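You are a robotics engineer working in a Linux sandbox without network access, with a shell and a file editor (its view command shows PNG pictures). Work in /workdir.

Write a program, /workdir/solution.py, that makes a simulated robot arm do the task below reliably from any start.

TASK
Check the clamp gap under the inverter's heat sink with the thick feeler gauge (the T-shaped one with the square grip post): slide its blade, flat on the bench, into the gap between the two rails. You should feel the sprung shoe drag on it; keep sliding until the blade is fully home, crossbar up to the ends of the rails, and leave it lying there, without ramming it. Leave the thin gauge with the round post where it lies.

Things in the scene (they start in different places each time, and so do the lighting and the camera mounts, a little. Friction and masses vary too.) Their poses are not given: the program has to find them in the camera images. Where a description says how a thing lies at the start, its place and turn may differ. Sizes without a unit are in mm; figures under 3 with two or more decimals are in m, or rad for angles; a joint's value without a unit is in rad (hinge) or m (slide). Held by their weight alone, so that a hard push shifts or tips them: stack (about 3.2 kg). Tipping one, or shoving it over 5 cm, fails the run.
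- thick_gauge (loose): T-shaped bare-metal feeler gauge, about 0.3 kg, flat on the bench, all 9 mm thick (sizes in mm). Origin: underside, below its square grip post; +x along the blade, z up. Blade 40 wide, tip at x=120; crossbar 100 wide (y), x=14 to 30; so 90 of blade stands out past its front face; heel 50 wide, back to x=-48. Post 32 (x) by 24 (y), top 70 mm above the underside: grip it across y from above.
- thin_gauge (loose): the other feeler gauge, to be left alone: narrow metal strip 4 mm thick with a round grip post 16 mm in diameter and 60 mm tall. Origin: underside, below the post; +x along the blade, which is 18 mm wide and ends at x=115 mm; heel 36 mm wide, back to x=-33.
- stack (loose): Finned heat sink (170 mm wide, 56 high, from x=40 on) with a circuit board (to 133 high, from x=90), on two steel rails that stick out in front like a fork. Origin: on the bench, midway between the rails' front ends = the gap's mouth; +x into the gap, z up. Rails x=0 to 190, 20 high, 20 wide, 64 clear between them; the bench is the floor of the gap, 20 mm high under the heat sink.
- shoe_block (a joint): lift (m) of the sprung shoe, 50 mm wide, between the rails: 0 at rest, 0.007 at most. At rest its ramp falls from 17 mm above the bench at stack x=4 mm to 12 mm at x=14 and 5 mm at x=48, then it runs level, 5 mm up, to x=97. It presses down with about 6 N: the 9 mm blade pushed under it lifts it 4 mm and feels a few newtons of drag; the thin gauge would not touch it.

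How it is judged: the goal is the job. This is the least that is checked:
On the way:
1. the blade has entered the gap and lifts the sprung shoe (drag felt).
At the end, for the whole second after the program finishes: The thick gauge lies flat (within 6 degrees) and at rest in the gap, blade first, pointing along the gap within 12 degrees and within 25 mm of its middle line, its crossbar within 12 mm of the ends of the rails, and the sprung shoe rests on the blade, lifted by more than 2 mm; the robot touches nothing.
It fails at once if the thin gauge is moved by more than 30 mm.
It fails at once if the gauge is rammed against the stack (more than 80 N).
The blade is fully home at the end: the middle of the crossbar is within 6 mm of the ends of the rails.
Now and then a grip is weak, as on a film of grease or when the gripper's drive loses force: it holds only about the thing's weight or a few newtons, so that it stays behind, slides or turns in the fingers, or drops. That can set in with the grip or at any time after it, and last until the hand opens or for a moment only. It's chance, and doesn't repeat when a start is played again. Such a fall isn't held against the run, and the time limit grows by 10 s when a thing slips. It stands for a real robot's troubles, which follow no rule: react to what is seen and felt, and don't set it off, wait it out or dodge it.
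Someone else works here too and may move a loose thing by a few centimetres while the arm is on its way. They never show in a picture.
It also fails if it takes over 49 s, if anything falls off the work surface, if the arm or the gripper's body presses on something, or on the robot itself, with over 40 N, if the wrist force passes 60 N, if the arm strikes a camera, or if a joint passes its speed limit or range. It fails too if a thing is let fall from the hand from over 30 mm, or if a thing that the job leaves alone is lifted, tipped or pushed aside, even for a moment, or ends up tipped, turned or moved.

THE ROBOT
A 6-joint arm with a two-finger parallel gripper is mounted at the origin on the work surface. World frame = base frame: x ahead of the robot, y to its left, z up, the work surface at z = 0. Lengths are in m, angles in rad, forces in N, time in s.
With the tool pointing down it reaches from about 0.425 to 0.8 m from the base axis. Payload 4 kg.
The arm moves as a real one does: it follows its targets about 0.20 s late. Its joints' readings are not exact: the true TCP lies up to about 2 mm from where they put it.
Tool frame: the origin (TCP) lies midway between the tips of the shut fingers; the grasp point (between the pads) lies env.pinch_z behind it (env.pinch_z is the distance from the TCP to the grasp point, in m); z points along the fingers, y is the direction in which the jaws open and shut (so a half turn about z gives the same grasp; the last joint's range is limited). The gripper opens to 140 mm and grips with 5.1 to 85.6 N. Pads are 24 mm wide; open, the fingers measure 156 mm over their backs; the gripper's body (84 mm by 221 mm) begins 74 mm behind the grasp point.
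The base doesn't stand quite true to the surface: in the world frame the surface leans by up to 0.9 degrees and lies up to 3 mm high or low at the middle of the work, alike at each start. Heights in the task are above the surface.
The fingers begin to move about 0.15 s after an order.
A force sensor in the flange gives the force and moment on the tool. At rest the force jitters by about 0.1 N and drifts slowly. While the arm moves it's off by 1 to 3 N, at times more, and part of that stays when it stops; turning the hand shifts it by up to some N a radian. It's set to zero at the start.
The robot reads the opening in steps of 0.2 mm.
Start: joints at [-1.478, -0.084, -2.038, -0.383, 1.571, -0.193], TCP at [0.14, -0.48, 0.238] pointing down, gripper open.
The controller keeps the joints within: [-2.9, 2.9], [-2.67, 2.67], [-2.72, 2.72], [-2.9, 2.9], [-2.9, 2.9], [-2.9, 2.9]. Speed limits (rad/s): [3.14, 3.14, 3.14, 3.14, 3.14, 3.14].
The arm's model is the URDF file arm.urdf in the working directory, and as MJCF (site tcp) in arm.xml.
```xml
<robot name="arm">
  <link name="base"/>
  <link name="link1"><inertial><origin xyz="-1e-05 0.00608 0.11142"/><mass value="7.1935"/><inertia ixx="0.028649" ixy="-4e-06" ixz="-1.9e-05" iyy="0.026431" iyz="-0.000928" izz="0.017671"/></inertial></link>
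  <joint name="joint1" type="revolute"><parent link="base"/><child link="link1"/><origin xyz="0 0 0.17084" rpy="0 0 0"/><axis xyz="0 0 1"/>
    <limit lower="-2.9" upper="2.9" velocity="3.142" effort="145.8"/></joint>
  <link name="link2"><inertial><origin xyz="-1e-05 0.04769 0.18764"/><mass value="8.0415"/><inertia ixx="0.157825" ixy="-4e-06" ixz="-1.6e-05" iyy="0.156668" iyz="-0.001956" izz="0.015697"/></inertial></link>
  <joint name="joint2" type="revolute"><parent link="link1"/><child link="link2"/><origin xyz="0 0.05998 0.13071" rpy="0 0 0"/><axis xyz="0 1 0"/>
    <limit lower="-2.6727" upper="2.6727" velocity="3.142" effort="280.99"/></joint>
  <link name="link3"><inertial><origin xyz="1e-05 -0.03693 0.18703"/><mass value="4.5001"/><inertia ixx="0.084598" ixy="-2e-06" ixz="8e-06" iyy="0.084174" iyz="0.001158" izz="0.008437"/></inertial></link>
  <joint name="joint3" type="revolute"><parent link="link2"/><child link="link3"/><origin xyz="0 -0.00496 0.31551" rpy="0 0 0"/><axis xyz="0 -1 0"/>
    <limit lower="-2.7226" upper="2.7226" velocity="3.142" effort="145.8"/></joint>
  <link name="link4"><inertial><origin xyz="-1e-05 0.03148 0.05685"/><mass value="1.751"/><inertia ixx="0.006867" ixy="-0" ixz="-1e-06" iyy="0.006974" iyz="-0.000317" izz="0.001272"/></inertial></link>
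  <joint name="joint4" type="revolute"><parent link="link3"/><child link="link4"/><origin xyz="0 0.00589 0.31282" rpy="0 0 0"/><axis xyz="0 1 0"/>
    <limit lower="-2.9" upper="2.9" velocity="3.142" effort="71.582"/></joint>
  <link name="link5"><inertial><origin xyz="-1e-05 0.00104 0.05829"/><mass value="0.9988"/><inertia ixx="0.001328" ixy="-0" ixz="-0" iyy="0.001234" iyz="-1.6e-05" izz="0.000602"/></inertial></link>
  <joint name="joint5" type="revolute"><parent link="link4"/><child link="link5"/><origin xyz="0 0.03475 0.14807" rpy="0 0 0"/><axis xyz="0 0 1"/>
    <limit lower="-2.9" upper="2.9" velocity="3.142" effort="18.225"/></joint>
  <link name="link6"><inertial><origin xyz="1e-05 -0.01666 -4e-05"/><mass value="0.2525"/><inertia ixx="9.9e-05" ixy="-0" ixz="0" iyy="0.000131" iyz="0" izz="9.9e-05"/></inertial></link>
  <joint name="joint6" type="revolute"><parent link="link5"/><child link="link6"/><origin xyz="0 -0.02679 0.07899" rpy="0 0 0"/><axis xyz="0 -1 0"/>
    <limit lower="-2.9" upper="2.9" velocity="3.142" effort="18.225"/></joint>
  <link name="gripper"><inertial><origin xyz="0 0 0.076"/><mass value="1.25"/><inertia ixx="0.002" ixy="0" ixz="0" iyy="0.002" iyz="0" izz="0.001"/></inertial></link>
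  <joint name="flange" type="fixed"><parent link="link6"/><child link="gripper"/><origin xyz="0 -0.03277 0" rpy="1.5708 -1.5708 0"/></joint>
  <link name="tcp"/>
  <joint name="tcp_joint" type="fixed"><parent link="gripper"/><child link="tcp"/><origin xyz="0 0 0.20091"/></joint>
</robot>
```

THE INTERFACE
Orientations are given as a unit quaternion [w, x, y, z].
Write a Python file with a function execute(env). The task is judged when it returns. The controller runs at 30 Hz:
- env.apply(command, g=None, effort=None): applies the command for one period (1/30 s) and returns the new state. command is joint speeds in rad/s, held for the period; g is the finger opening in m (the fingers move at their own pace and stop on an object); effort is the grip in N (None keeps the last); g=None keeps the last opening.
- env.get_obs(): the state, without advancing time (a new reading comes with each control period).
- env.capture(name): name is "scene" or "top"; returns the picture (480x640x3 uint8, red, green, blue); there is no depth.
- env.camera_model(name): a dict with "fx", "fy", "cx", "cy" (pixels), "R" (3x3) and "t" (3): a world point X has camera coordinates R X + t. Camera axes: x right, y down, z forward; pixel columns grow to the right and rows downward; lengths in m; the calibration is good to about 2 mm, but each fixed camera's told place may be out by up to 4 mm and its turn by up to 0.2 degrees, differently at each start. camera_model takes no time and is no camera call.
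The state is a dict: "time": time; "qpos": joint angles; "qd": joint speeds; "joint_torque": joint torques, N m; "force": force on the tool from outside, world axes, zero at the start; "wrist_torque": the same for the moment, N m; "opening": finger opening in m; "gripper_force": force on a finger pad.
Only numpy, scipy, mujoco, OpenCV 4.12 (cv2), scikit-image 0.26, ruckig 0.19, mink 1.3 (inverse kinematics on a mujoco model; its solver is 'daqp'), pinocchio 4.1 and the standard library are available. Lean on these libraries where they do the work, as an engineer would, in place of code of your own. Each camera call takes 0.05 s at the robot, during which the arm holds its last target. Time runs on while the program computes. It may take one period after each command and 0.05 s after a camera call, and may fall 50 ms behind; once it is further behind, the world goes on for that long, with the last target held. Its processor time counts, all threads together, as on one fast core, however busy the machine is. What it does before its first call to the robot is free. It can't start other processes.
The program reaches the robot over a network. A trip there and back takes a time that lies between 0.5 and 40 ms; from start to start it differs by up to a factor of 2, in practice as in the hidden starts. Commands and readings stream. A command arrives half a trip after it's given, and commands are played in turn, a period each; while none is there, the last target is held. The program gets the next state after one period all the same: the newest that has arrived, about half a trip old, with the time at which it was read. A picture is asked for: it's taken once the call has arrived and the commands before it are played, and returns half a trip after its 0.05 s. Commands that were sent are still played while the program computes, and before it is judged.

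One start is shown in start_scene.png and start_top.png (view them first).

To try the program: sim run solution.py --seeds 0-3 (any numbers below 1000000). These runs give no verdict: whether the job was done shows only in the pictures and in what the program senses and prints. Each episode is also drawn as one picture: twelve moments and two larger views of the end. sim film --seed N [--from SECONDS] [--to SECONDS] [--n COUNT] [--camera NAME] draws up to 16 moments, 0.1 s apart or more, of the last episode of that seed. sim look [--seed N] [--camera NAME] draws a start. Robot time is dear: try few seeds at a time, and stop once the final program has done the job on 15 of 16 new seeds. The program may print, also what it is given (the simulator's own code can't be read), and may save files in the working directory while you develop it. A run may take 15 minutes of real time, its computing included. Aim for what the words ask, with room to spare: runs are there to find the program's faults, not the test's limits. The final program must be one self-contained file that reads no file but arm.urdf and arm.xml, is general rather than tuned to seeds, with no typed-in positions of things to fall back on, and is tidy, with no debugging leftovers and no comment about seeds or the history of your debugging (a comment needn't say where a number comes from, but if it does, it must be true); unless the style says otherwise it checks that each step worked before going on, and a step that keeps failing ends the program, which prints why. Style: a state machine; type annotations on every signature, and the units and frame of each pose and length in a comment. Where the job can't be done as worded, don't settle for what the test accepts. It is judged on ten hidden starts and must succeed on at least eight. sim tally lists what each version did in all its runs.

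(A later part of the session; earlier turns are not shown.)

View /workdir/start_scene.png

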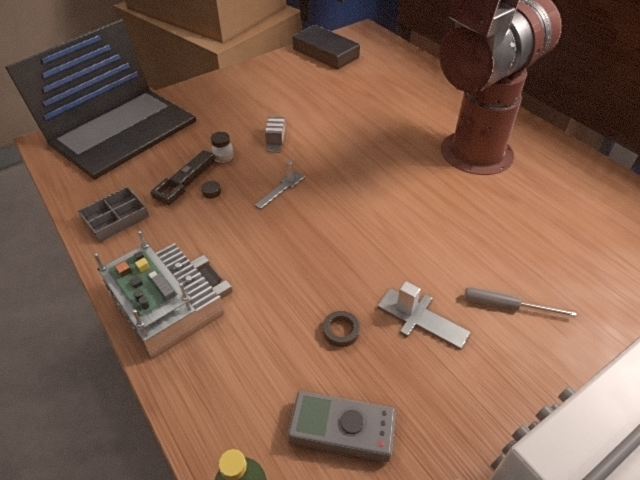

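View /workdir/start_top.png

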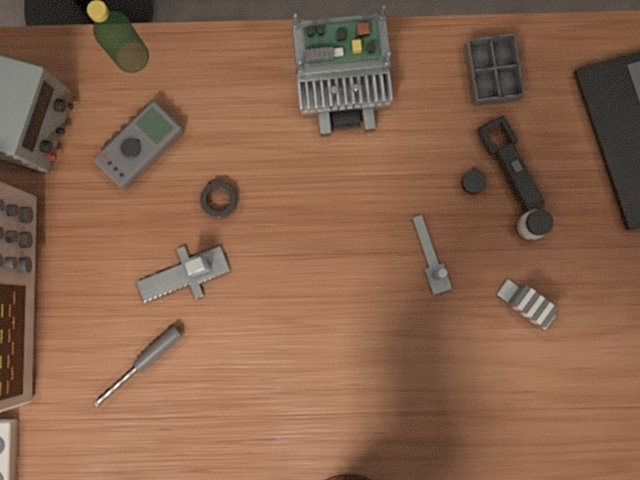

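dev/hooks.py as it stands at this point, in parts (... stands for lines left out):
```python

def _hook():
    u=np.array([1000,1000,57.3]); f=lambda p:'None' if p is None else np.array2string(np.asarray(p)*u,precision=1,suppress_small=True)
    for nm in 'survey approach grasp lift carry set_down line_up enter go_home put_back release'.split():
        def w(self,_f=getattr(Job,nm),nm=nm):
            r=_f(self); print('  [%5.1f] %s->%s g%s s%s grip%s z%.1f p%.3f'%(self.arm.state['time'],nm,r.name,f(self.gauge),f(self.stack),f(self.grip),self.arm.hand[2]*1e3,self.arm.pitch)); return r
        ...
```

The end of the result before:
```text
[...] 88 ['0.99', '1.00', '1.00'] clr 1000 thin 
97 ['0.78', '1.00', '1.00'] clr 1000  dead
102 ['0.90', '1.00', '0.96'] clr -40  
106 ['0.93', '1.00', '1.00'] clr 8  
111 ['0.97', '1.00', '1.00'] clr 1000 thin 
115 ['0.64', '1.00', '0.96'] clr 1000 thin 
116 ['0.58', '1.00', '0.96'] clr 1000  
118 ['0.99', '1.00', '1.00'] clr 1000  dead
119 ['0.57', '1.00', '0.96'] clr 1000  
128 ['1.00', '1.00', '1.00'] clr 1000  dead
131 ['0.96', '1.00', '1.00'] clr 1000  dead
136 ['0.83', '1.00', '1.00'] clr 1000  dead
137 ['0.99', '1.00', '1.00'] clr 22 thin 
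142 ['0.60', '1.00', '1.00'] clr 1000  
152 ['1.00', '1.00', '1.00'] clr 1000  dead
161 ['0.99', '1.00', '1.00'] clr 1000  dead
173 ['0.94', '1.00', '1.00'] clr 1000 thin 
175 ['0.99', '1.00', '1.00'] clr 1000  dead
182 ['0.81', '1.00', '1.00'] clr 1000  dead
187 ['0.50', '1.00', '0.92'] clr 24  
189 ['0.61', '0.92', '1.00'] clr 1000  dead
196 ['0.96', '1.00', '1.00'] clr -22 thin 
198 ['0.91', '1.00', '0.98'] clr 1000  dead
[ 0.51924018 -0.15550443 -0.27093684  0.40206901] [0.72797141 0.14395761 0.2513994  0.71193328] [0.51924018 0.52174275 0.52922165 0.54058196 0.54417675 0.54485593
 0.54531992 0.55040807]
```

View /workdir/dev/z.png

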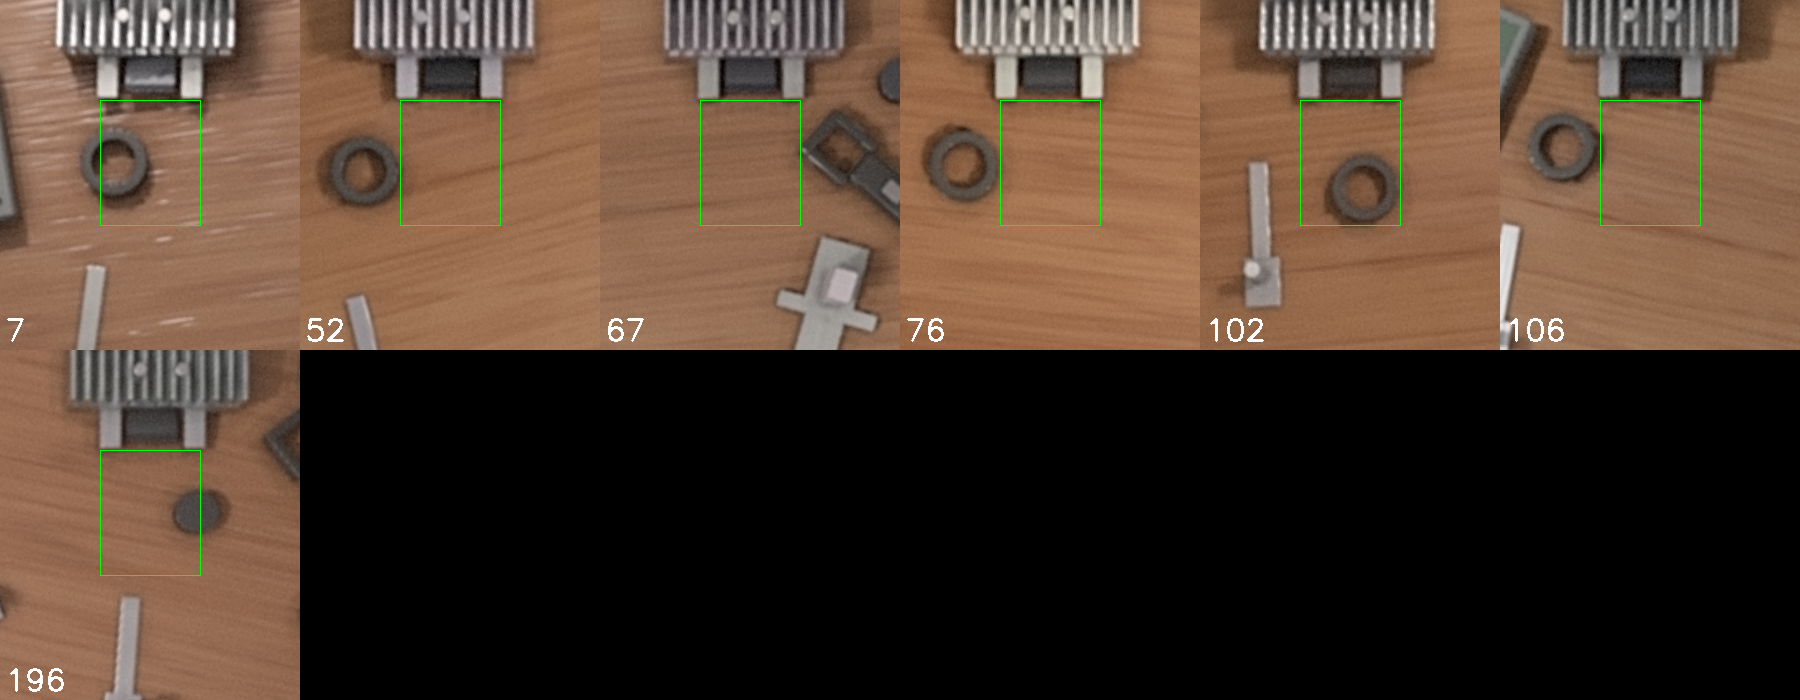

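```bash
cd /workdir; python - <<'E'
s=open('solution.py').read()
def rep(a,b):
    global s
    assert s.count(a)==1,(s.count(a),a); s=s.replace(a,b)
def between(a,b,new):
    global s
    i=s.index(a); j=s.index(b,i); s=s[:i]+new+s[j:]
rep("SKEW = 0.07              # rad\n","SKEWS = (0.07, -0.07, 0.11, -0.11)  # rad; the blade's yaw in the stack frame, in order of preference\n")
rep("OPENING = 0.090          # m\n","OPENING = 0.090          # m; less where something stands beside the post\n")
rep("MAX_SETBACKS =","MAX_SHOVE = 0.020        # m; no further entry is tried once the stack has been pushed this far\nMAX_SETBACKS =")
rep('''        return [place(pose, solid) for solid in self.solids]
''','''        return [place(pose, solid) for solid in self.solids]

    def distances(self, pose: Array, points: Array) -> Array:
        """Plan-view distance (m, negative inside) from each box at `pose` to each world point (n, 3)."""
        local = unplace(pose, points)[:, :2]
        return np.array([np.maximum(solid.min(axis=0)[:2] - local, local - solid.max(axis=0)[:2]).max(axis=1)
                         for solid in self.solids])
''')
rep('''    def reconcile(''','''    def clutter(self, known: Sequence[Array]) -> Array:
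        """World points (n, 3), m, where the top camera sees neither bench nor a known solid."""
        view = self.views["top"]
        wood = view.without([*self.robot, *known], margin=4)
        grid = np.stack(np.meshgrid(np.arange(0.2, 0.8, 0.003), np.arange(-0.55, 0.55, 0.003), 0.012), axis=-1)[:, :, 0]
        covered = view.sample(wood, grid + self.bias["top"]) < 0.4 * np.nanmedian(wood)
        return grid[cv2.morphologyEx(covered.astype(np.uint8), cv2.MORPH_OPEN, np.ones((3, 3))) > 0]

    def reconcile(''')
between("        for self.pitch in","\n\n# ------",'''        steps = math.ceil(abs(pitch - self.pitch) / 0.005)
        for angle in np.linspace(self.pitch, pitch, steps + 1)[1:]:
            self.pitch = float(angle)
            self.step(self.hand)
''')
rep('''                self.step(np.array([*self.hand[:2], self.measured()[2], self.hand[3]]))
                return True
        return False
''','''                self.halt()
                return True
        return False

    def halt(self) -> None:
        """Stop at once, by pulling the target back to where the lagging arm is."""
        self.step(np.append(self.measured()[:3], self.hand[3]))
''')
i=s.index("class State(Enum)")
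s=s[:i]+'''class State(Enum):
    FIND = auto()      # find everything, before the arm is in the way
    APPROACH = auto()  # hover over the post and look again
    GRASP = auto()     # take the post between the jaws
    LIFT = auto()      # lift the gauge and see that it came along
    CARRY = auto()     # bring it in front of the gap
    SET_DOWN = auto()  # lower it until it is felt on the bench
    LINE_UP = auto()   # see how it lies against the gap
    ENTER = auto()     # slide the blade, a little askew, up the shoe's ramp
    GO_HOME = auto()   # straighten it and slide on until the crossbar is felt against the rails
    PUT_BACK = auto()  # lay it down where it is
    RELEASE = auto()   # let go
    INSPECT = auto()   # from a distance, see where the gauge is and whether it is home
    DONE = auto()


class Job:
    """The state machine: each state is a method that returns the next state."""

    def __init__(self, env: Any) -> None:
        self.arm, self.eyes = Arm(env), Eyes(env)
        self.setbacks: Counter[str] = Counter()
        self.stack, self.gauge, self.thin = np.full((3, 3), math.nan)  # poses; set in FIND
        self.clutter = np.empty((0, 3))  # world, m; points on whatever else lies on the bench
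        self.grip = np.zeros(3)   # the hand's pose in the gauge frame; its yaw is 0 or pi
        self.rest_z = GRASP_Z     # m; the hand's height with the held gauge on the bench
        self.idle = np.zeros(3)   # N, world; the force reading with the held gauge clear of the bench
        self.skews = list(SKEWS)  # rad; those that keep clear of the clutter, the next to try first
        self.entries = 0          # times the blade has been slid at the ramp
        self.shoved = 0.0         # m that these have pushed the stack
        self.bench_drag = 0.0     # N; the push that slides the gauge before it meets the shoe
        self.drag: float | None = None  # N; the shoe's drag, once it has been felt
        self.stops_felt = 0       # times the crossbar has been felt against the rails

    def run(self) -> None:
        handlers = {
            State.FIND: self.find, State.APPROACH: self.approach, State.GRASP: self.grasp,
            State.LIFT: self.lift, State.CARRY: self.carry, State.SET_DOWN: self.set_down,
            State.LINE_UP: self.line_up, State.ENTER: self.enter, State.GO_HOME: self.go_home,
            State.PUT_BACK: self.put_back, State.RELEASE: self.release, State.INSPECT: self.inspect}
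        state = State.FIND
        try:
            while state is not State.DONE:
                state = handlers[state]()
        except GiveUp as reason:
            print(f"Giving up in {state.name}: {reason}.")
            if self.arm.opening == 0:
                self.put_back()
                self.let_go()

    def setback(self, what: str, then: State) -> State:
        """Note a step that did not work, and go on with `then` unless it keeps happening."""
        self.setbacks[what] += 1
        if self.setbacks[what] > MAX_SETBACKS:
            raise GiveUp(f"{what}, {self.setbacks[what]} times")
        print(f"{self.arm.state['time']:.1f} s: {what}")
        return then

    # ---- what is where

    def look(self, lift: float = 0.0) -> Array | None:
        """Update the stack and the thin gauge; returns the thick gauge's pose, taken as `lift` (m) up."""
        self.eyes.snap(self.arm.solids())
        screens = [solid + [0, 0, lift] for solid in THICK.at(self.gauge)]
        stack = self.eyes.find(STACK, self.stack, screens=screens)
        thin = self.eyes.find(THIN, self.thin, screens=screens)
        self.stack = self.stack if stack is None else stack
        self.thin = self.thin if thin is None else thin
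        return self.eyes.find(held_shape(lift, abs(self.arm.pitch)), self.gauge, screens=STACK.at(self.stack))

    def tip(self, gauge: Array) -> Array:
        """The blade tip's pose in the stack frame, for a gauge at this pose."""
        return relative(self.stack, compose(gauge, (TIP_X, 0, 0)))

    def in_gap(self, gauge: Array) -> bool:
        """Whether a gauge at this pose has its tip between the rails."""
        depth, side, yaw = self.tip(gauge)
        return depth > -0.003 and abs(side) < 0.025 and abs(yaw) < 0.6

    def lined_up(self, depth: float, skew: float = 0.0) -> Array:
        """The gauge's pose with its tip on the gap's middle line at this depth (m), turned by `skew` (rad)."""
        return compose(compose(self.stack, (depth, 0, skew)), (-TIP_X, 0, 0))

    def held(self, hand: Array) -> Array:
        """The gauge's pose if it sits in this hand as it was last seen to."""
        return compose(pose_of(hand), relative(self.grip, np.zeros(3)))

    def holding(self) -> bool:
        """Whether the post is between the jaws."""
        return abs(self.arm.state["opening"] - POST_WIDTH) < 0.003

    def gripping(self) -> bool:
        """Whether it is also being squeezed as ordered."""
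        return self.holding() and self.arm.state["gripper_force"] > FIRM_GRIP / 2

    def carried_well(self, tolerance: float) -> bool:
        """Look around; False if the lifted gauge is felt to slip or seen over `tolerance` (m) out of place."""
        hand = self.arm.measured()
        self.gauge = self.held(hand)
        seen = self.look(hand[2] - self.rest_z)
        return self.gripping() and (seen is None or near(self.gauge, seen, tolerance, 0.08))

    # ---- keeping clear of other things

    def clutter_clearance(self, gauges: Sequence[Array]) -> float:
        """The least distance (m) between the clutter and the gauge at any of these poses."""
        return min(THICK.distances(gauge, self.clutter).min(initial=math.inf) for gauge in gauges)

    def choose_skews(self) -> None:
        """Keep the ways into the gap that touch no clutter, the roomiest first."""
        room = {}  # skew -> m; more than 15 mm is as good as any
        for skew in SKEWS:
            way = [self.lined_up(depth, skew) for depth in np.linspace(START_DEPTH, CHECK_DEPTH, 8)]
            way += [self.lined_up(depth) for depth in np.linspace(CHECK_DEPTH, HOME_DEPTH, 3)]
            room[skew] = min(self.clutter_clearance(way), 0.015)
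        self.skews = sorted((skew for skew in SKEWS if room[skew] > 0), key=lambda skew: -room[skew])
        if not self.skews:
            raise GiveUp("something lies in front of the gap, and the gauge cannot go in without moving it")

    def carry_height(self, goal: Array) -> float:
        """How high (m) the gauge's underside must be to clear everything on the way to this hand."""
        way = [self.held(hand) for hand in plan(self.arm.hand, goal, 0.7)]
        tallest = CLUTTER_HEIGHT if self.clutter_clearance(way) < 0.012 else 0.0  # m
        swept = np.vstack([place(gauge, THICK.points) for gauge in way])  # world, m
        for shape, pose in ((STACK, self.stack), (THIN, self.thin)):
            for solid, distance in zip(shape.solids, shape.distances(pose, swept).min(axis=1)):
                if distance < 0.020:
                    tallest = max(tallest, solid[:, 2].max())
        return max(LOW_CARRY, tallest + 0.008)

    def pitch_for(self, gauge: Array) -> float:
        """The tool's pitch (rad) that keeps a gauge at this pose off the thin one; 0 if that is clear."""
        rim = place(self.thin, THIN.points)  # world, m
        below = rim[THICK.distances(gauge, rim).min(axis=0) < 0.010]
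        if len(below) == 0:
            return 0.0
        behind_tip = TIP_X - unplace(gauge, below)[:, 0].max()  # m
        return min(math.atan2(0.008, behind_tip), 0.12) * math.cos(self.grip[2])

    def free_opening(self, pose: Array) -> float:
        """The opening (m) with which the fingers of a hand at this pose keep clear of other things."""
        x, y, _ = unplace(pose, np.vstack([self.clutter, THIN.at(self.thin)[-1]])).T  # hand frame, m
        room = np.abs(y[np.abs(x) < 0.022]).min(initial=math.inf)
        return float(np.clip(2 * (room - 0.016), 0.046, OPENING))

    # ---- shared moves

    def bench_following(self) -> float:
        """The change in height (m) for this period that keeps the gauge lightly on the bench."""
        excess = self.arm.state["force"][2] - self.idle[2] - BENCH_LOAD  # N
        return float(np.clip(0.0003 * excess, -0.002, 0.004)) * PERIOD

    def lower(self, ease: bool) -> bool:
        """Lower the gauge until it rests; `ease` lets it swivel flat. False unless that is at bench height."""
        arm = self.arm
        self.idle = arm.wait(0.1)
        arm.descend(self.rest_z + 0.008, 0.05, self.idle[2] + 6)
        arm.effort = EASY_GRIP if ease else FIRM_GRIP
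        touched = arm.descend(self.rest_z - 0.012, 0.010, self.idle[2] + BENCH_LOAD)
        arm.effort = FIRM_GRIP
        for _ in range(12):
            arm.step(arm.hand + [0, 0, self.bench_following() if touched else 0, 0])
        expected, self.rest_z = self.rest_z, arm.hand[2]
        return touched and self.rest_z < expected + 0.007

    def glide(self, hand: Array) -> None:
        """Go one period further, over the place of this hand, with the gauge kept on the bench."""
        arm, gauge = self.arm, self.held(hand)
        if self.tip(gauge)[0] < CHECK_DEPTH + 0.002:  # Further in, a change of pitch would feel like a stop.
            arm.pitch += float(np.clip(self.pitch_for(gauge) - arm.pitch, -0.003, 0.003))
        arm.step(np.array([*hand[:2], arm.hand[2] + self.bench_following(), hand[3]]))
        self.gauge = self.held(arm.measured())

    def shift_to(self, gauge: Array) -> None:
        """Slide the held gauge a short way to this pose."""
        for hand in plan(self.arm.hand, hand_at(compose(gauge, self.grip), self.arm.hand[2]), 0.15):
            self.glide(hand)

    def push(self) -> float:
        """The force (N) with which the gauge is being pushed into the gap."""
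        return float((self.idle - self.arm.state["force"]) @ turn(self.stack[2])[:, 0])

    def slide(self, speed_at: Callable[[float], float]) -> Iterator[tuple[Array, Array]]:
        """Slide inwards at `speed_at(the target's depth in m)` m/s for as long as the grip holds.

        After each period, yields the depths (m) and pushes (N) so far.
        """
        inward = np.append(turn(self.stack[2])[:, 0], 0.0)  # as a change of hand
        depths, pushes, speed = [], [], 0.0
        while self.gripping():
            speed += float(np.clip(speed_at(self.tip(self.held(self.arm.hand))[0]) - speed, -0.01, 0.006))
            self.glide(self.arm.hand + speed * PERIOD * inward)
            depths.append(self.tip(self.gauge)[0])
            pushes.append(self.push())
            yield np.array(depths), np.array(pushes)

    def let_go(self) -> None:
        """Open the jaws and rise clear of the post."""
        arm = self.arm
        arm.opening = self.free_opening(pose_of(arm.hand))
        arm.wait(0.5)
        arm.move_to_height(max(HOVER_Z, arm.hand[2]), settle=0.0)
        arm.tip_to(0.0)

    # ---- the states

    def find(self) -> State:
        self.eyes.snap(self.arm.solids())
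        poses, known = [], []
        for name, shape in (("stack", STACK), ("thick gauge", THICK), ("thin gauge", THIN)):
            pose = self.eyes.find_anywhere(shape, known)
            if pose is None:
                return self.setback(f"the {name} is not to be seen", State.FIND)
            if shape is STACK:
                self.eyes.reconcile(pose)
            poses.append(pose)
            known += shape.at(pose)
        self.stack, self.gauge, self.thin = poses
        self.clutter = self.eyes.clutter(known)
        self.choose_skews()
        return State.APPROACH

    def approach(self) -> State:
        self.grip = np.array([0, 0, 0 if abs(wrist_angle(self.gauge)) < WRIST_RANGE else math.pi])
        self.arm.opening = self.free_opening(self.gauge)
        self.arm.move(hand_at(compose(self.gauge, self.grip), HOVER_Z))
        expected, seen = self.gauge, self.look()
        self.gauge = expected if seen is None else seen
        moved = "the gauge is not where it was"
        if not near(expected, self.gauge, 0.008, 0.06):
            return self.setback(moved, State.APPROACH)
        del self.setbacks[moved]
        return State.GRASP

    def grasp(self) -> State:
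        arm = self.arm
        shift = relative(pose_of(arm.hand), compose(self.gauge, self.grip))  # hand frame
        x, y, yaw = compose(pose_of(arm.hand), shift)
        limit = arm.state["force"][2] + 7  # N
        # The fingertips pass the top of the post slowly, in case it is no longer where it was seen.
        arm.move(np.array([x, y, 0.089, yaw]), 0.6, settle=0.0)
        if arm.descend(0.074, 0.025, limit) or arm.descend(GRASP_Z, 0.06, limit):
            return self.setback("the fingers came down on something", State.RELEASE)
        self.idle = arm.wait(0.1) - [0, 0, 3.0]  # the gauge weighs about 3 N
        arm.opening, arm.effort = 0.0, FIRM_GRIP
        arm.wait(0.7)
        self.rest_z = GRASP_Z
        if not self.holding():
            return self.setback("the post is not between the jaws", State.RELEASE)
        return State.LINE_UP if self.in_gap(self.gauge) else State.LIFT

    def lift(self) -> State:
        self.arm.move_to_height(self.rest_z + LOW_CARRY, 0.6)
        if not self.carried_well(0.012):
            return self.setback("the gauge slipped as it was lifted", State.PUT_BACK)
        return State.CARRY

    def carry(self) -> State:
        arm, stack = self.arm, self.stack
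        self.choose_skews()
        pose = compose(self.lined_up(START_DEPTH, self.skews[0]), self.grip)
        turn_only = abs(wrist_angle(pose)) > WRIST_RANGE
        if turn_only:  # Joint 6 cannot get there: turn the gauge until it can be gripped the other way round.
            pose = pose_of(arm.hand)
            pose[2] += wrist_angle(pose) - math.copysign(0.5, wrist_angle(pose))
            if self.clutter_clearance([self.held(hand_at(pose, 0))]) < 0.008:
                pose[2] += 2 * wrist_angle(pose)  # the other way
        z = max(arm.hand[2], self.rest_z + self.carry_height(hand_at(pose, arm.hand[2])))
        if z > arm.hand[2] + 0.002:
            arm.move_to_height(z, 0.6, 0.1)
        arrived = arm.move(hand_at(pose, z), 0.7, stop=lambda: not self.holding())
        self.gauge = self.held(arm.measured())
        if not arrived:
            return self.setback("the gauge fell from the hand", State.RELEASE)
        if turn_only:
            return self.setback("the wrist's range calls for a new grip", State.PUT_BACK)
        carried_well = self.carried_well(0.018)
        if not near(stack, self.stack, 0.006, 0.04):
            return self.setback("the stack has been moved", State.CARRY)
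        return State.SET_DOWN if carried_well else self.setback("the gauge slipped on the way", State.PUT_BACK)

    def set_down(self) -> State:
        self.arm.pivot = turn(-self.grip[2]) @ [TIP_X - self.grip[0], 0, -GRASP_Z]
        self.arm.tip_to(self.pitch_for(self.gauge))
        if not self.lower(ease=self.arm.pitch == 0):
            return self.setback("the bench was not felt where it should be", State.RELEASE)
        return State.LINE_UP

    def line_up(self) -> State:
        hand, stack = self.arm.measured(), self.stack
        self.gauge = self.held(hand)
        seen = self.look()
        self.shoved += relative(stack, self.stack)[0] if self.entries else 0.0
        if not self.gripping() or (seen is not None and not near(self.gauge, seen, 0.018, 0.08)):
            return self.setback("the gauge has shifted in the hand", State.RELEASE)
        if seen is not None:
            # The jaws centre and square the post, so what is seen across them is the cameras' error.
            along, across, _ = relative(self.gauge, seen)
            error = turn(self.gauge[2]) @ [0, across, 0]  # world, m
            self.eyes.shift(error)
            self.stack, self.thin, self.clutter = self.stack - error, self.thin - error, self.clutter - error
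            self.grip[0] -= along
            self.gauge = self.held(hand)
        depth, side, yaw = self.tip(self.gauge)
        if not self.in_gap(self.gauge) and (abs(side) > 0.015 or abs(yaw) > 0.2):
            return self.setback("the gauge is not in front of the gap", State.LIFT)
        if depth > LEVEL_DEPTH:
            return State.GO_HOME
        if self.shoved > MAX_SHOVE:
            raise GiveUp("the blade pushes the stack away instead of going under the shoe")
        return self.setback("the blade is not under the shoe", State.ENTER) if self.entries else State.ENTER

    def enter(self) -> State:
        self.entries += 1
        self.arm.pivot = turn(-self.grip[2]) @ [TIP_X - self.grip[0], 0, -GRASP_Z]
        self.shift_to(self.lined_up(min(self.tip(self.gauge)[0], RAMP_DEPTH - 0.005), self.skews[0]))
        for depths, pushes in self.slide(lambda depth: 0.04 if depth < CHECK_DEPTH - 0.002 else 0.0):
            free, ramp = pushes[depths < RAMP_DEPTH], pushes[(depths > 0.033) & (depths < 0.043)]
            self.bench_drag = float(np.median(free)) if len(free) else self.bench_drag
            push = pushes[-4:].min()  # N; leaves out jolts
            blocked = depths[-1] < RAMP_DEPTH and push > 5
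            caught = depths[-1] > 0.043 and len(ramp) > 0 and push > np.median(ramp) + 2
            if blocked or caught or push > 15:
                self.skews.append(self.skews.pop(0))
                self.arm.halt()
                self.shift_to(compose(self.gauge, (-0.012, 0, 0)))
                self.arm.wait(0.3)
                return State.LINE_UP
            if depths[-1] > CHECK_DEPTH - 0.003:
                self.arm.wait(0.2)
                return State.LINE_UP
        return self.setback("the grip failed while sliding", State.RELEASE)

    def go_home(self) -> State:
        self.shift_to(self.lined_up(CHECK_DEPTH))
        for depths, pushes in self.slide(lambda depth: 0.02 if depth < CREEP_DEPTH else 0.006):
            if len(pushes) < 18:
                continue
            steady = float(np.median(pushes[-20:-6]))  # N
            if steady - self.bench_drag > 0.7 and depths[-1] < CREEP_DEPTH:
                self.drag = steady - self.bench_drag
            if pushes[-2:].mean() > steady + STOP_RISE:
                self.arm.wait(0.2)
                if self.push() > steady + STOP_RISE:  # A stop lasts; a jolt does not.
                    self.stops_felt += 1
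                    self.arm.tip_to(0.0)
                    return State.RELEASE
            if depths[-1] > HOME_DEPTH + 0.007:
                return self.setback("the rails were not felt", State.RELEASE)
        return self.setback("the grip failed while sliding", State.RELEASE)

    def put_back(self) -> State:
        if self.holding():
            self.lower(ease=True)
        return State.RELEASE

    def release(self) -> State:
        lost = not self.holding()
        self.let_go()
        return State.INSPECT if lost or self.in_gap(self.gauge) else State.APPROACH

    def inspect(self) -> State:
        # Swing clockwise about the base, towards the side the arm started on, to clear the top camera's view.
        azimuth = max(math.atan2(self.arm.hand[1], self.arm.hand[0]) - 0.65, -1.3)  # rad
        self.arm.move(hand_at(compose(np.array([0, 0, azimuth]), (0.46, 0, 0)), 0.20), settle=0.3)
        gauge = self.look()
        if gauge is None or not self.in_gap(gauge):
            gauge = self.eyes.find_anywhere(THICK, STACK.at(self.stack))
        if gauge is None:
            return self.setback("the thick gauge is not to be seen", State.INSPECT)
        self.gauge = gauge
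        if not self.in_gap(gauge):
            return State.APPROACH
        depth, side, yaw = self.tip(gauge)
        short = HOME_DEPTH - depth  # m between the crossbar and the rails
        # The more often the stop has been felt, the more of a seen gap is put down to the cameras.
        if short > (0.0015, 0.0025, 0.005)[min(self.stops_felt, 2)] or abs(yaw) > 0.08:
            return self.setback("the blade is seen not to be home", State.APPROACH)
        drag = "was not felt" if self.drag is None else f"was {self.drag:.1f} N"
        print(f"The gauge is home: seen {1000 * short:.1f} mm short of the rails, {1000 * side:.1f} mm off the"
              f" middle line and turned {math.degrees(yaw):.1f} degrees. The shoe's drag {drag}.")
        return State.DONE


def execute(env: Any) -> None:
    Job(env).run()
'''
# set the pivot once, where the grip is taken
s=s.replace("        self.arm.pivot = turn(-self.grip[2]) @ [TIP_X - self.grip[0], 0, -GRASP_Z]\n","")
rep("        self.rest_z = GRASP_Z\n        if not self.holding","        arm.pivot = turn(self.grip[2]) @ [TIP_X, 0, -GRASP_Z]  # the blade's tip\n        self.rest_z = GRASP_Z\n        if not self.holding")
rep("HEEL_X = -0.048          # m; end of the heel, gauge frame\n","")
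open('solution.py','w').write(s)
E
sed -i "s/'survey approach/'find inspect approach/" dev/hooks.py
cat > dev/t5.py <<'E'
import sys; sys.path.insert(0,'/workdir')
from common import *; from solution import *
import solution,time
# jar height by triangulation
d=D[0]; V=[View(d[n][0],d[n+'_m']) for n in ('top','scene')]
X=cv2.triangulatePoints(V[0].projection,V[1].projection,np.array([[530.],[225]]),np.array([[213.],[124]])); print('jar top',X[:3,0]/X[3,0])
class Env:
    pinch_z=.0115
    def __init__(s,d): s.d=d
    def get_obs(s): return s.d['obs']
    def capture(s,n): return s.d[n][0]
    def camera_model(s,n): return s.d[n+'_m']
for k,d in enumerate(D):
    j=Job(Env(d)); t=time.process_time()
    try: r=j.find()
    except GiveUp as e: r=e
    print(k,r,j.skews,len(j.clutter),'%.3f %.2f'%(j.free_opening(j.gauge),time.process_time()-t))
E
python dev/t5.py; bash dev/go.sh 13; bash dev/go.sh 11;  bash dev/go.sh 67
```

```text
jar top [ 0.54933046 -0.35159947  0.0588923 ]
0 State.APPROACH [0.07, -0.07, 0.11, -0.11] 5159 0.090 1.10
1 State.APPROACH [0.07, -0.07, 0.11, -0.11] 4967 0.090 1.08
2 State.APPROACH [0.07, -0.07, 0.11, -0.11] 5094 0.090 1.07
3 State.APPROACH [0.07, -0.07, 0.11, -0.11] 4791 0.090 1.09
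4 State.APPROACH [0.07, -0.07, 0.11, -0.11] 5047 0.090 1.11
5 State.APPROACH [0.07, -0.07, 0.11, -0.11] 4922 0.090 1.10
6 State.APPROACH [0.07, -0.07, 0.11, -0.11] 4645 0.090 1.06
7 something lies in front of the gap, and the gauge cannot go in without moving it [] 4824 0.090 1.07
8 State.APPROACH [0.07, -0.07, 0.11, -0.11] 4686 0.090 1.04
9 State.APPROACH [0.07, -0.07, 0.11, -0.11] 5058 0.090 1.05
10 State.APPROACH [0.07, -0.07, 0.11, -0.11] 4739 0.090 1.06
11 State.APPROACH [0.07, -0.07, 0.11, -0.11] 4996 0.090 1.07
seed 13: ran (38.11 s, 2.48 s of it while the program computed)
  peaks (forces smoothed over 0.04 s; joint_speed as a share of its limit): {'wrist_N': 7.98, 'joint_speed': 0.7}; upsets: ['thick_gauge was moved 32 mm at 2.4 s']
  printed:
      [  0.0] find->APPROACH g[ 477.6 -142.9  163.2] s[692.1  40.6  -2. ] grip[0. 0. 0.] z250.0 p0.000
    3.4 s: the gauge is not where it was
      [  3.4] approach->APPROACH g[ 459.  -170.2  163.2] s[691.8  40.6  -2. ] grip[  0.   0. 180.] z135.0 p0.000
      [  4.6] approach->GRASP g[ 459.1 -170.2  163.2] s[691.8  40.5  -2. ] grip[  0.   0. 180.] z135.0 p0.000
      [  7.8] grasp->LIFT g[ 459.1 -170.2  163.2] s[691.8  40.5  -2. ] grip[  0.   0. 180.] z48.0 p0.000
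      [  8.8] lift->CARRY g[ 458.9 -170.3 -196.8] s[691.8  40.6  -2. ] grip[  0.   0. 180.] z76.0 p0.000
    10.2 s: the wrist's range calls for a new grip
      [ 10.2] carry->PUT_BACK g[ 459.1 -170.4 -183.1] s[691.8  40.6  -2. ] grip[  0.   0. 180.] z76.0 p0.000
      [ 12.4] put_back->RELEASE g[ 459.1 -170.4 -183.1] s[691.8  40.6  -2. ] grip[  0.   0. 180.] z48.6 p0.000
      [ 13.8] release->APPROACH g[ 459.1 -170.4 -183.1] s[691.8  40.6  -2. ] grip[  0.   0. 180.] z135.0 p0.000
      [ 16.2] approach->GRASP g[ 458.7 -171.5 -182.8] s[691.8  40.6  -2. ] grip[0. 0. 0.] z135.0 p0.000
      [ 19.5] grasp->LIFT g[ 458.7 -171.5 -182.8] s[691.8  40.6  -2. ] grip[0. 0. 0.] z48.0 p0.000
      [ 20.5] lift->CARRY g[ 458.4 -171.7  177.1] s[691.8  40.6  -2. ] grip[0. 0. 0.] z76.0 p0.000
      [ 23.6] carry->SET_DOWN g[556.9  36.1   1.9] s[691.8  40.6  -2. ] grip[0. 0. 0.] z76.0 p0.000
      [ 26.3] set_down->LINE_UP g[556.9  36.1   1.9] s[691.8  40.6  -2. ] grip[0. 0. 0.] z46.6 p0.000
      [ 26.3] line_up->ENTER g[557.8  36.2   2. ] s[691.8  40.5  -2. ] grip[0. 0. 0.] z46.6 p0.000
      [ 29.0] enter->LINE_UP g[631.5  33.7   1.9] s[691.8  40.5  -2. ] grip[0. 0. 0.] z46.5 p0.000
      [ 29.0] line_up->GO_HOME g[633.6  33.7   1.9] s[692.   39.9  -1.9] grip[0. 0. 0.] z46.5 p0.000
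      [ 33.7] go_home->RELEASE g[666.8  40.4  -2. ] s[692.   39.9  -1.9] grip[0. 0. 0.] z45.4 p0.000
      [ 35.0] release->INSPECT g[666.8  40.4  -2. ] s[692.   39.9  -1.9] grip[0. 0. 0.] z135.0 p0.000
    The gauge is home: seen 0.6 mm short of the rails, 0.3 mm off the middle line and turned 0.1 degrees. The shoe's drag was 3.1 N.
      [ 36.5] inspect->DONE g[662.6  40.9  -2. ] s[693.2  39.7  -2.1] grip[0. 0. 0.] z200.0 p0.000
    log 8afbb7d8
seed 13 drawn, picture: /workdir/pics/film_26_13.png
1 run
seed 11: ran (26.52 s, 2.14 s of it while the program computed)
  peaks (forces smoothed over 0.04 s; joint_speed as a share of its limit): {'wrist_N': 8.52, 'joint_speed': 0.35}
  printed:
      [  0.0] find->APPROACH g[429.9 292.7  63.5] s[ 529.2 -112.4  -13.5] grip[0. 0. 0.] z250.0 p0.000
      [  4.2] approach->GRASP g[430.  293.   63.4] s[ 529.5 -112.6  -13.4] grip[0. 0. 0.] z135.0 p0.000
      [  7.4] grasp->LIFT g[430.  293.   63.4] s[ 529.5 -112.6  -13.4] grip[0. 0. 0.] z48.0 p0.000
      [  8.4] lift->CARRY g[429.9 292.7  63.4] s[ 529.5 -112.5  -13.4] grip[0. 0. 0.] z76.0 p0.000
      [ 11.5] carry->SET_DOWN g[397.  -89.3  -9.4] s[ 529.4 -112.6  -13.3] grip[0. 0. 0.] z116.0 p0.000
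      [ 15.3] set_down->LINE_UP g[397.  -89.3  -9.4] s[ 529.4 -112.6  -13.3] grip[0. 0. 0.] z50.7 p0.106
      [ 15.3] line_up->ENTER g[397.5 -90.1  -9.5] s[ 529.6 -112.   -13.2] grip[0. 0. 0.] z50.7 p0.106
      [ 18.1] enter->LINE_UP g[ 469.2 -106.8   -9.3] s[ 529.6 -112.   -13.2] grip[0. 0. 0.] z50.8 p0.052
      [ 18.1] line_up->GO_HOME g[ 471.8 -107.4   -9.3] s[ 529.8 -113.   -12.7] grip[0. 0. 0.] z50.8 p0.052
      [ 22.1] go_home->RELEASE g[ 499.5 -106.6  -12.8] s[ 529.8 -113.   -12.7] grip[0. 0. 0.] z49.7 p0.000
      [ 23.4] release->INSPECT g[ 499.5 -106.6  -12.8] s[ 529.8 -113.   -12.7] grip[0. 0. 0.] z135.0 p0.000
    The gauge is home: seen 0.9 mm short of the rails, -1.0 mm off the middle line and turned 0.4 degrees. The shoe's drag was 3.1 N.
      [ 25.0] inspect->DONE g[ 500.8 -107.4  -13.1] s[ 531.3 -112.9  -13.4] grip[0. 0. 0.] z200.0 p0.000
    log 28e68279
seed 11 drawn, picture: /workdir/pics/film_27_11.png
1 run
seed 67: ran (38.28 s, 2.34 s of it while the program computed)
  peaks (forces smoothed over 0.04 s; joint_speed as a share of its limit): {'wrist_N': 9.58, 'joint_speed': 0.7}
  printed:
      [  0.0] find->APPROACH g[ 440.4 -160.2  158.5] s[636.5 -95.7  -5.8] grip[0. 0. 0.] z250.0 p0.000
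      [  3.3] approach->GRASP g[ 440.1 -161.5  158.6] s[636.  -96.1  -5.8] grip[  0.   0. 180.] z135.0 p0.000
      [  6.5] grasp->LIFT g[ 440.1 -161.5  158.6] s[636.  -96.1  -5.8] grip[  0.   0. 180.] z48.0 p0.000
      [  7.5] lift->CARRY g[ 439.8 -161.6 -201.5] s[636.  -96.1  -5.8] grip[  0.   0. 180.] z76.0 p0.000
    8.9 s: the wrist's range calls for a new grip
      [  8.9] carry->PUT_BACK g[ 440.1 -161.8 -183.4] s[636.  -96.1  -5.8] grip[  0.   0. 180.] z76.0 p0.000
      [ 11.2] put_back->RELEASE g[ 440.1 -161.8 -183.4] s[636.  -96.1  -5.8] grip[  0.   0. 180.] z48.7 p0.000
      [ 12.5] release->APPROACH g[ 440.1 -161.8 -183.4] s[636.  -96.1  -5.8] grip[  0.   0. 180.] z135.0 p0.000
      [ 15.0] approach->GRASP g[ 439.3 -163.3 -182.9] s[636.  -96.   -5.8] grip[0. 0. 0.] z135.0 p0.000
      [ 18.2] grasp->LIFT g[ 439.3 -163.3 -182.9] s[636.  -96.   -5.8] grip[0. 0. 0.] z48.0 p0.000
      [ 19.2] lift->CARRY g[ 439.  -163.5  177.1] s[636.  -96.1  -5.8] grip[0. 0. 0.] z76.0 p0.000
      [ 23.1] carry->SET_DOWN g[502.7 -74.7  -9.9] s[635.9 -95.9  -5.9] grip[0. 0. 0.] z116.0 p0.000
      [ 26.5] set_down->LINE_UP g[502.7 -74.7  -9.9] s[635.9 -95.9  -5.9] grip[0. 0. 0.] z47.6 p0.000
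      [ 26.5] line_up->ENTER g[503.6 -74.9  -9.8] s[635.8 -95.6  -5.8] grip[0. 0. 0.] z47.6 p0.000
      [ 29.3] enter->LINE_UP g[576.9 -81.6  -9.8] s[635.8 -95.6  -5.8] grip[0. 0. 0.] z47.8 p0.000
      [ 29.3] line_up->GO_HOME g[578.9 -81.7  -9.8] s[635.1 -97.7  -5.1] grip[0. 0. 0.] z47.8 p0.000
      [ 33.8] go_home->RELEASE g[609.2 -95.6  -5.2] s[635.1 -97.7  -5.1] grip[0. 0. 0.] z46.6 p0.000
      [ 35.2] release->INSPECT g[609.2 -95.6  -5.2] s[635.1 -97.7  -5.1] grip[0. 0. 0.] z135.0 p0.000
    The gauge is home: seen -0.6 mm short of the rails, 0.0 mm off the middle line and turned 0.4 degrees. The shoe's drag was 3.0 N.
      [ 36.7] inspect->DONE g[607.  -94.8  -5. ] s[636.3 -96.7  -5.4] grip[0. 0. 0.] z200.0 p0.000
    log 87302611
seed 67 drawn, picture: /workdir/pics/film_28_67.png
1 run
```

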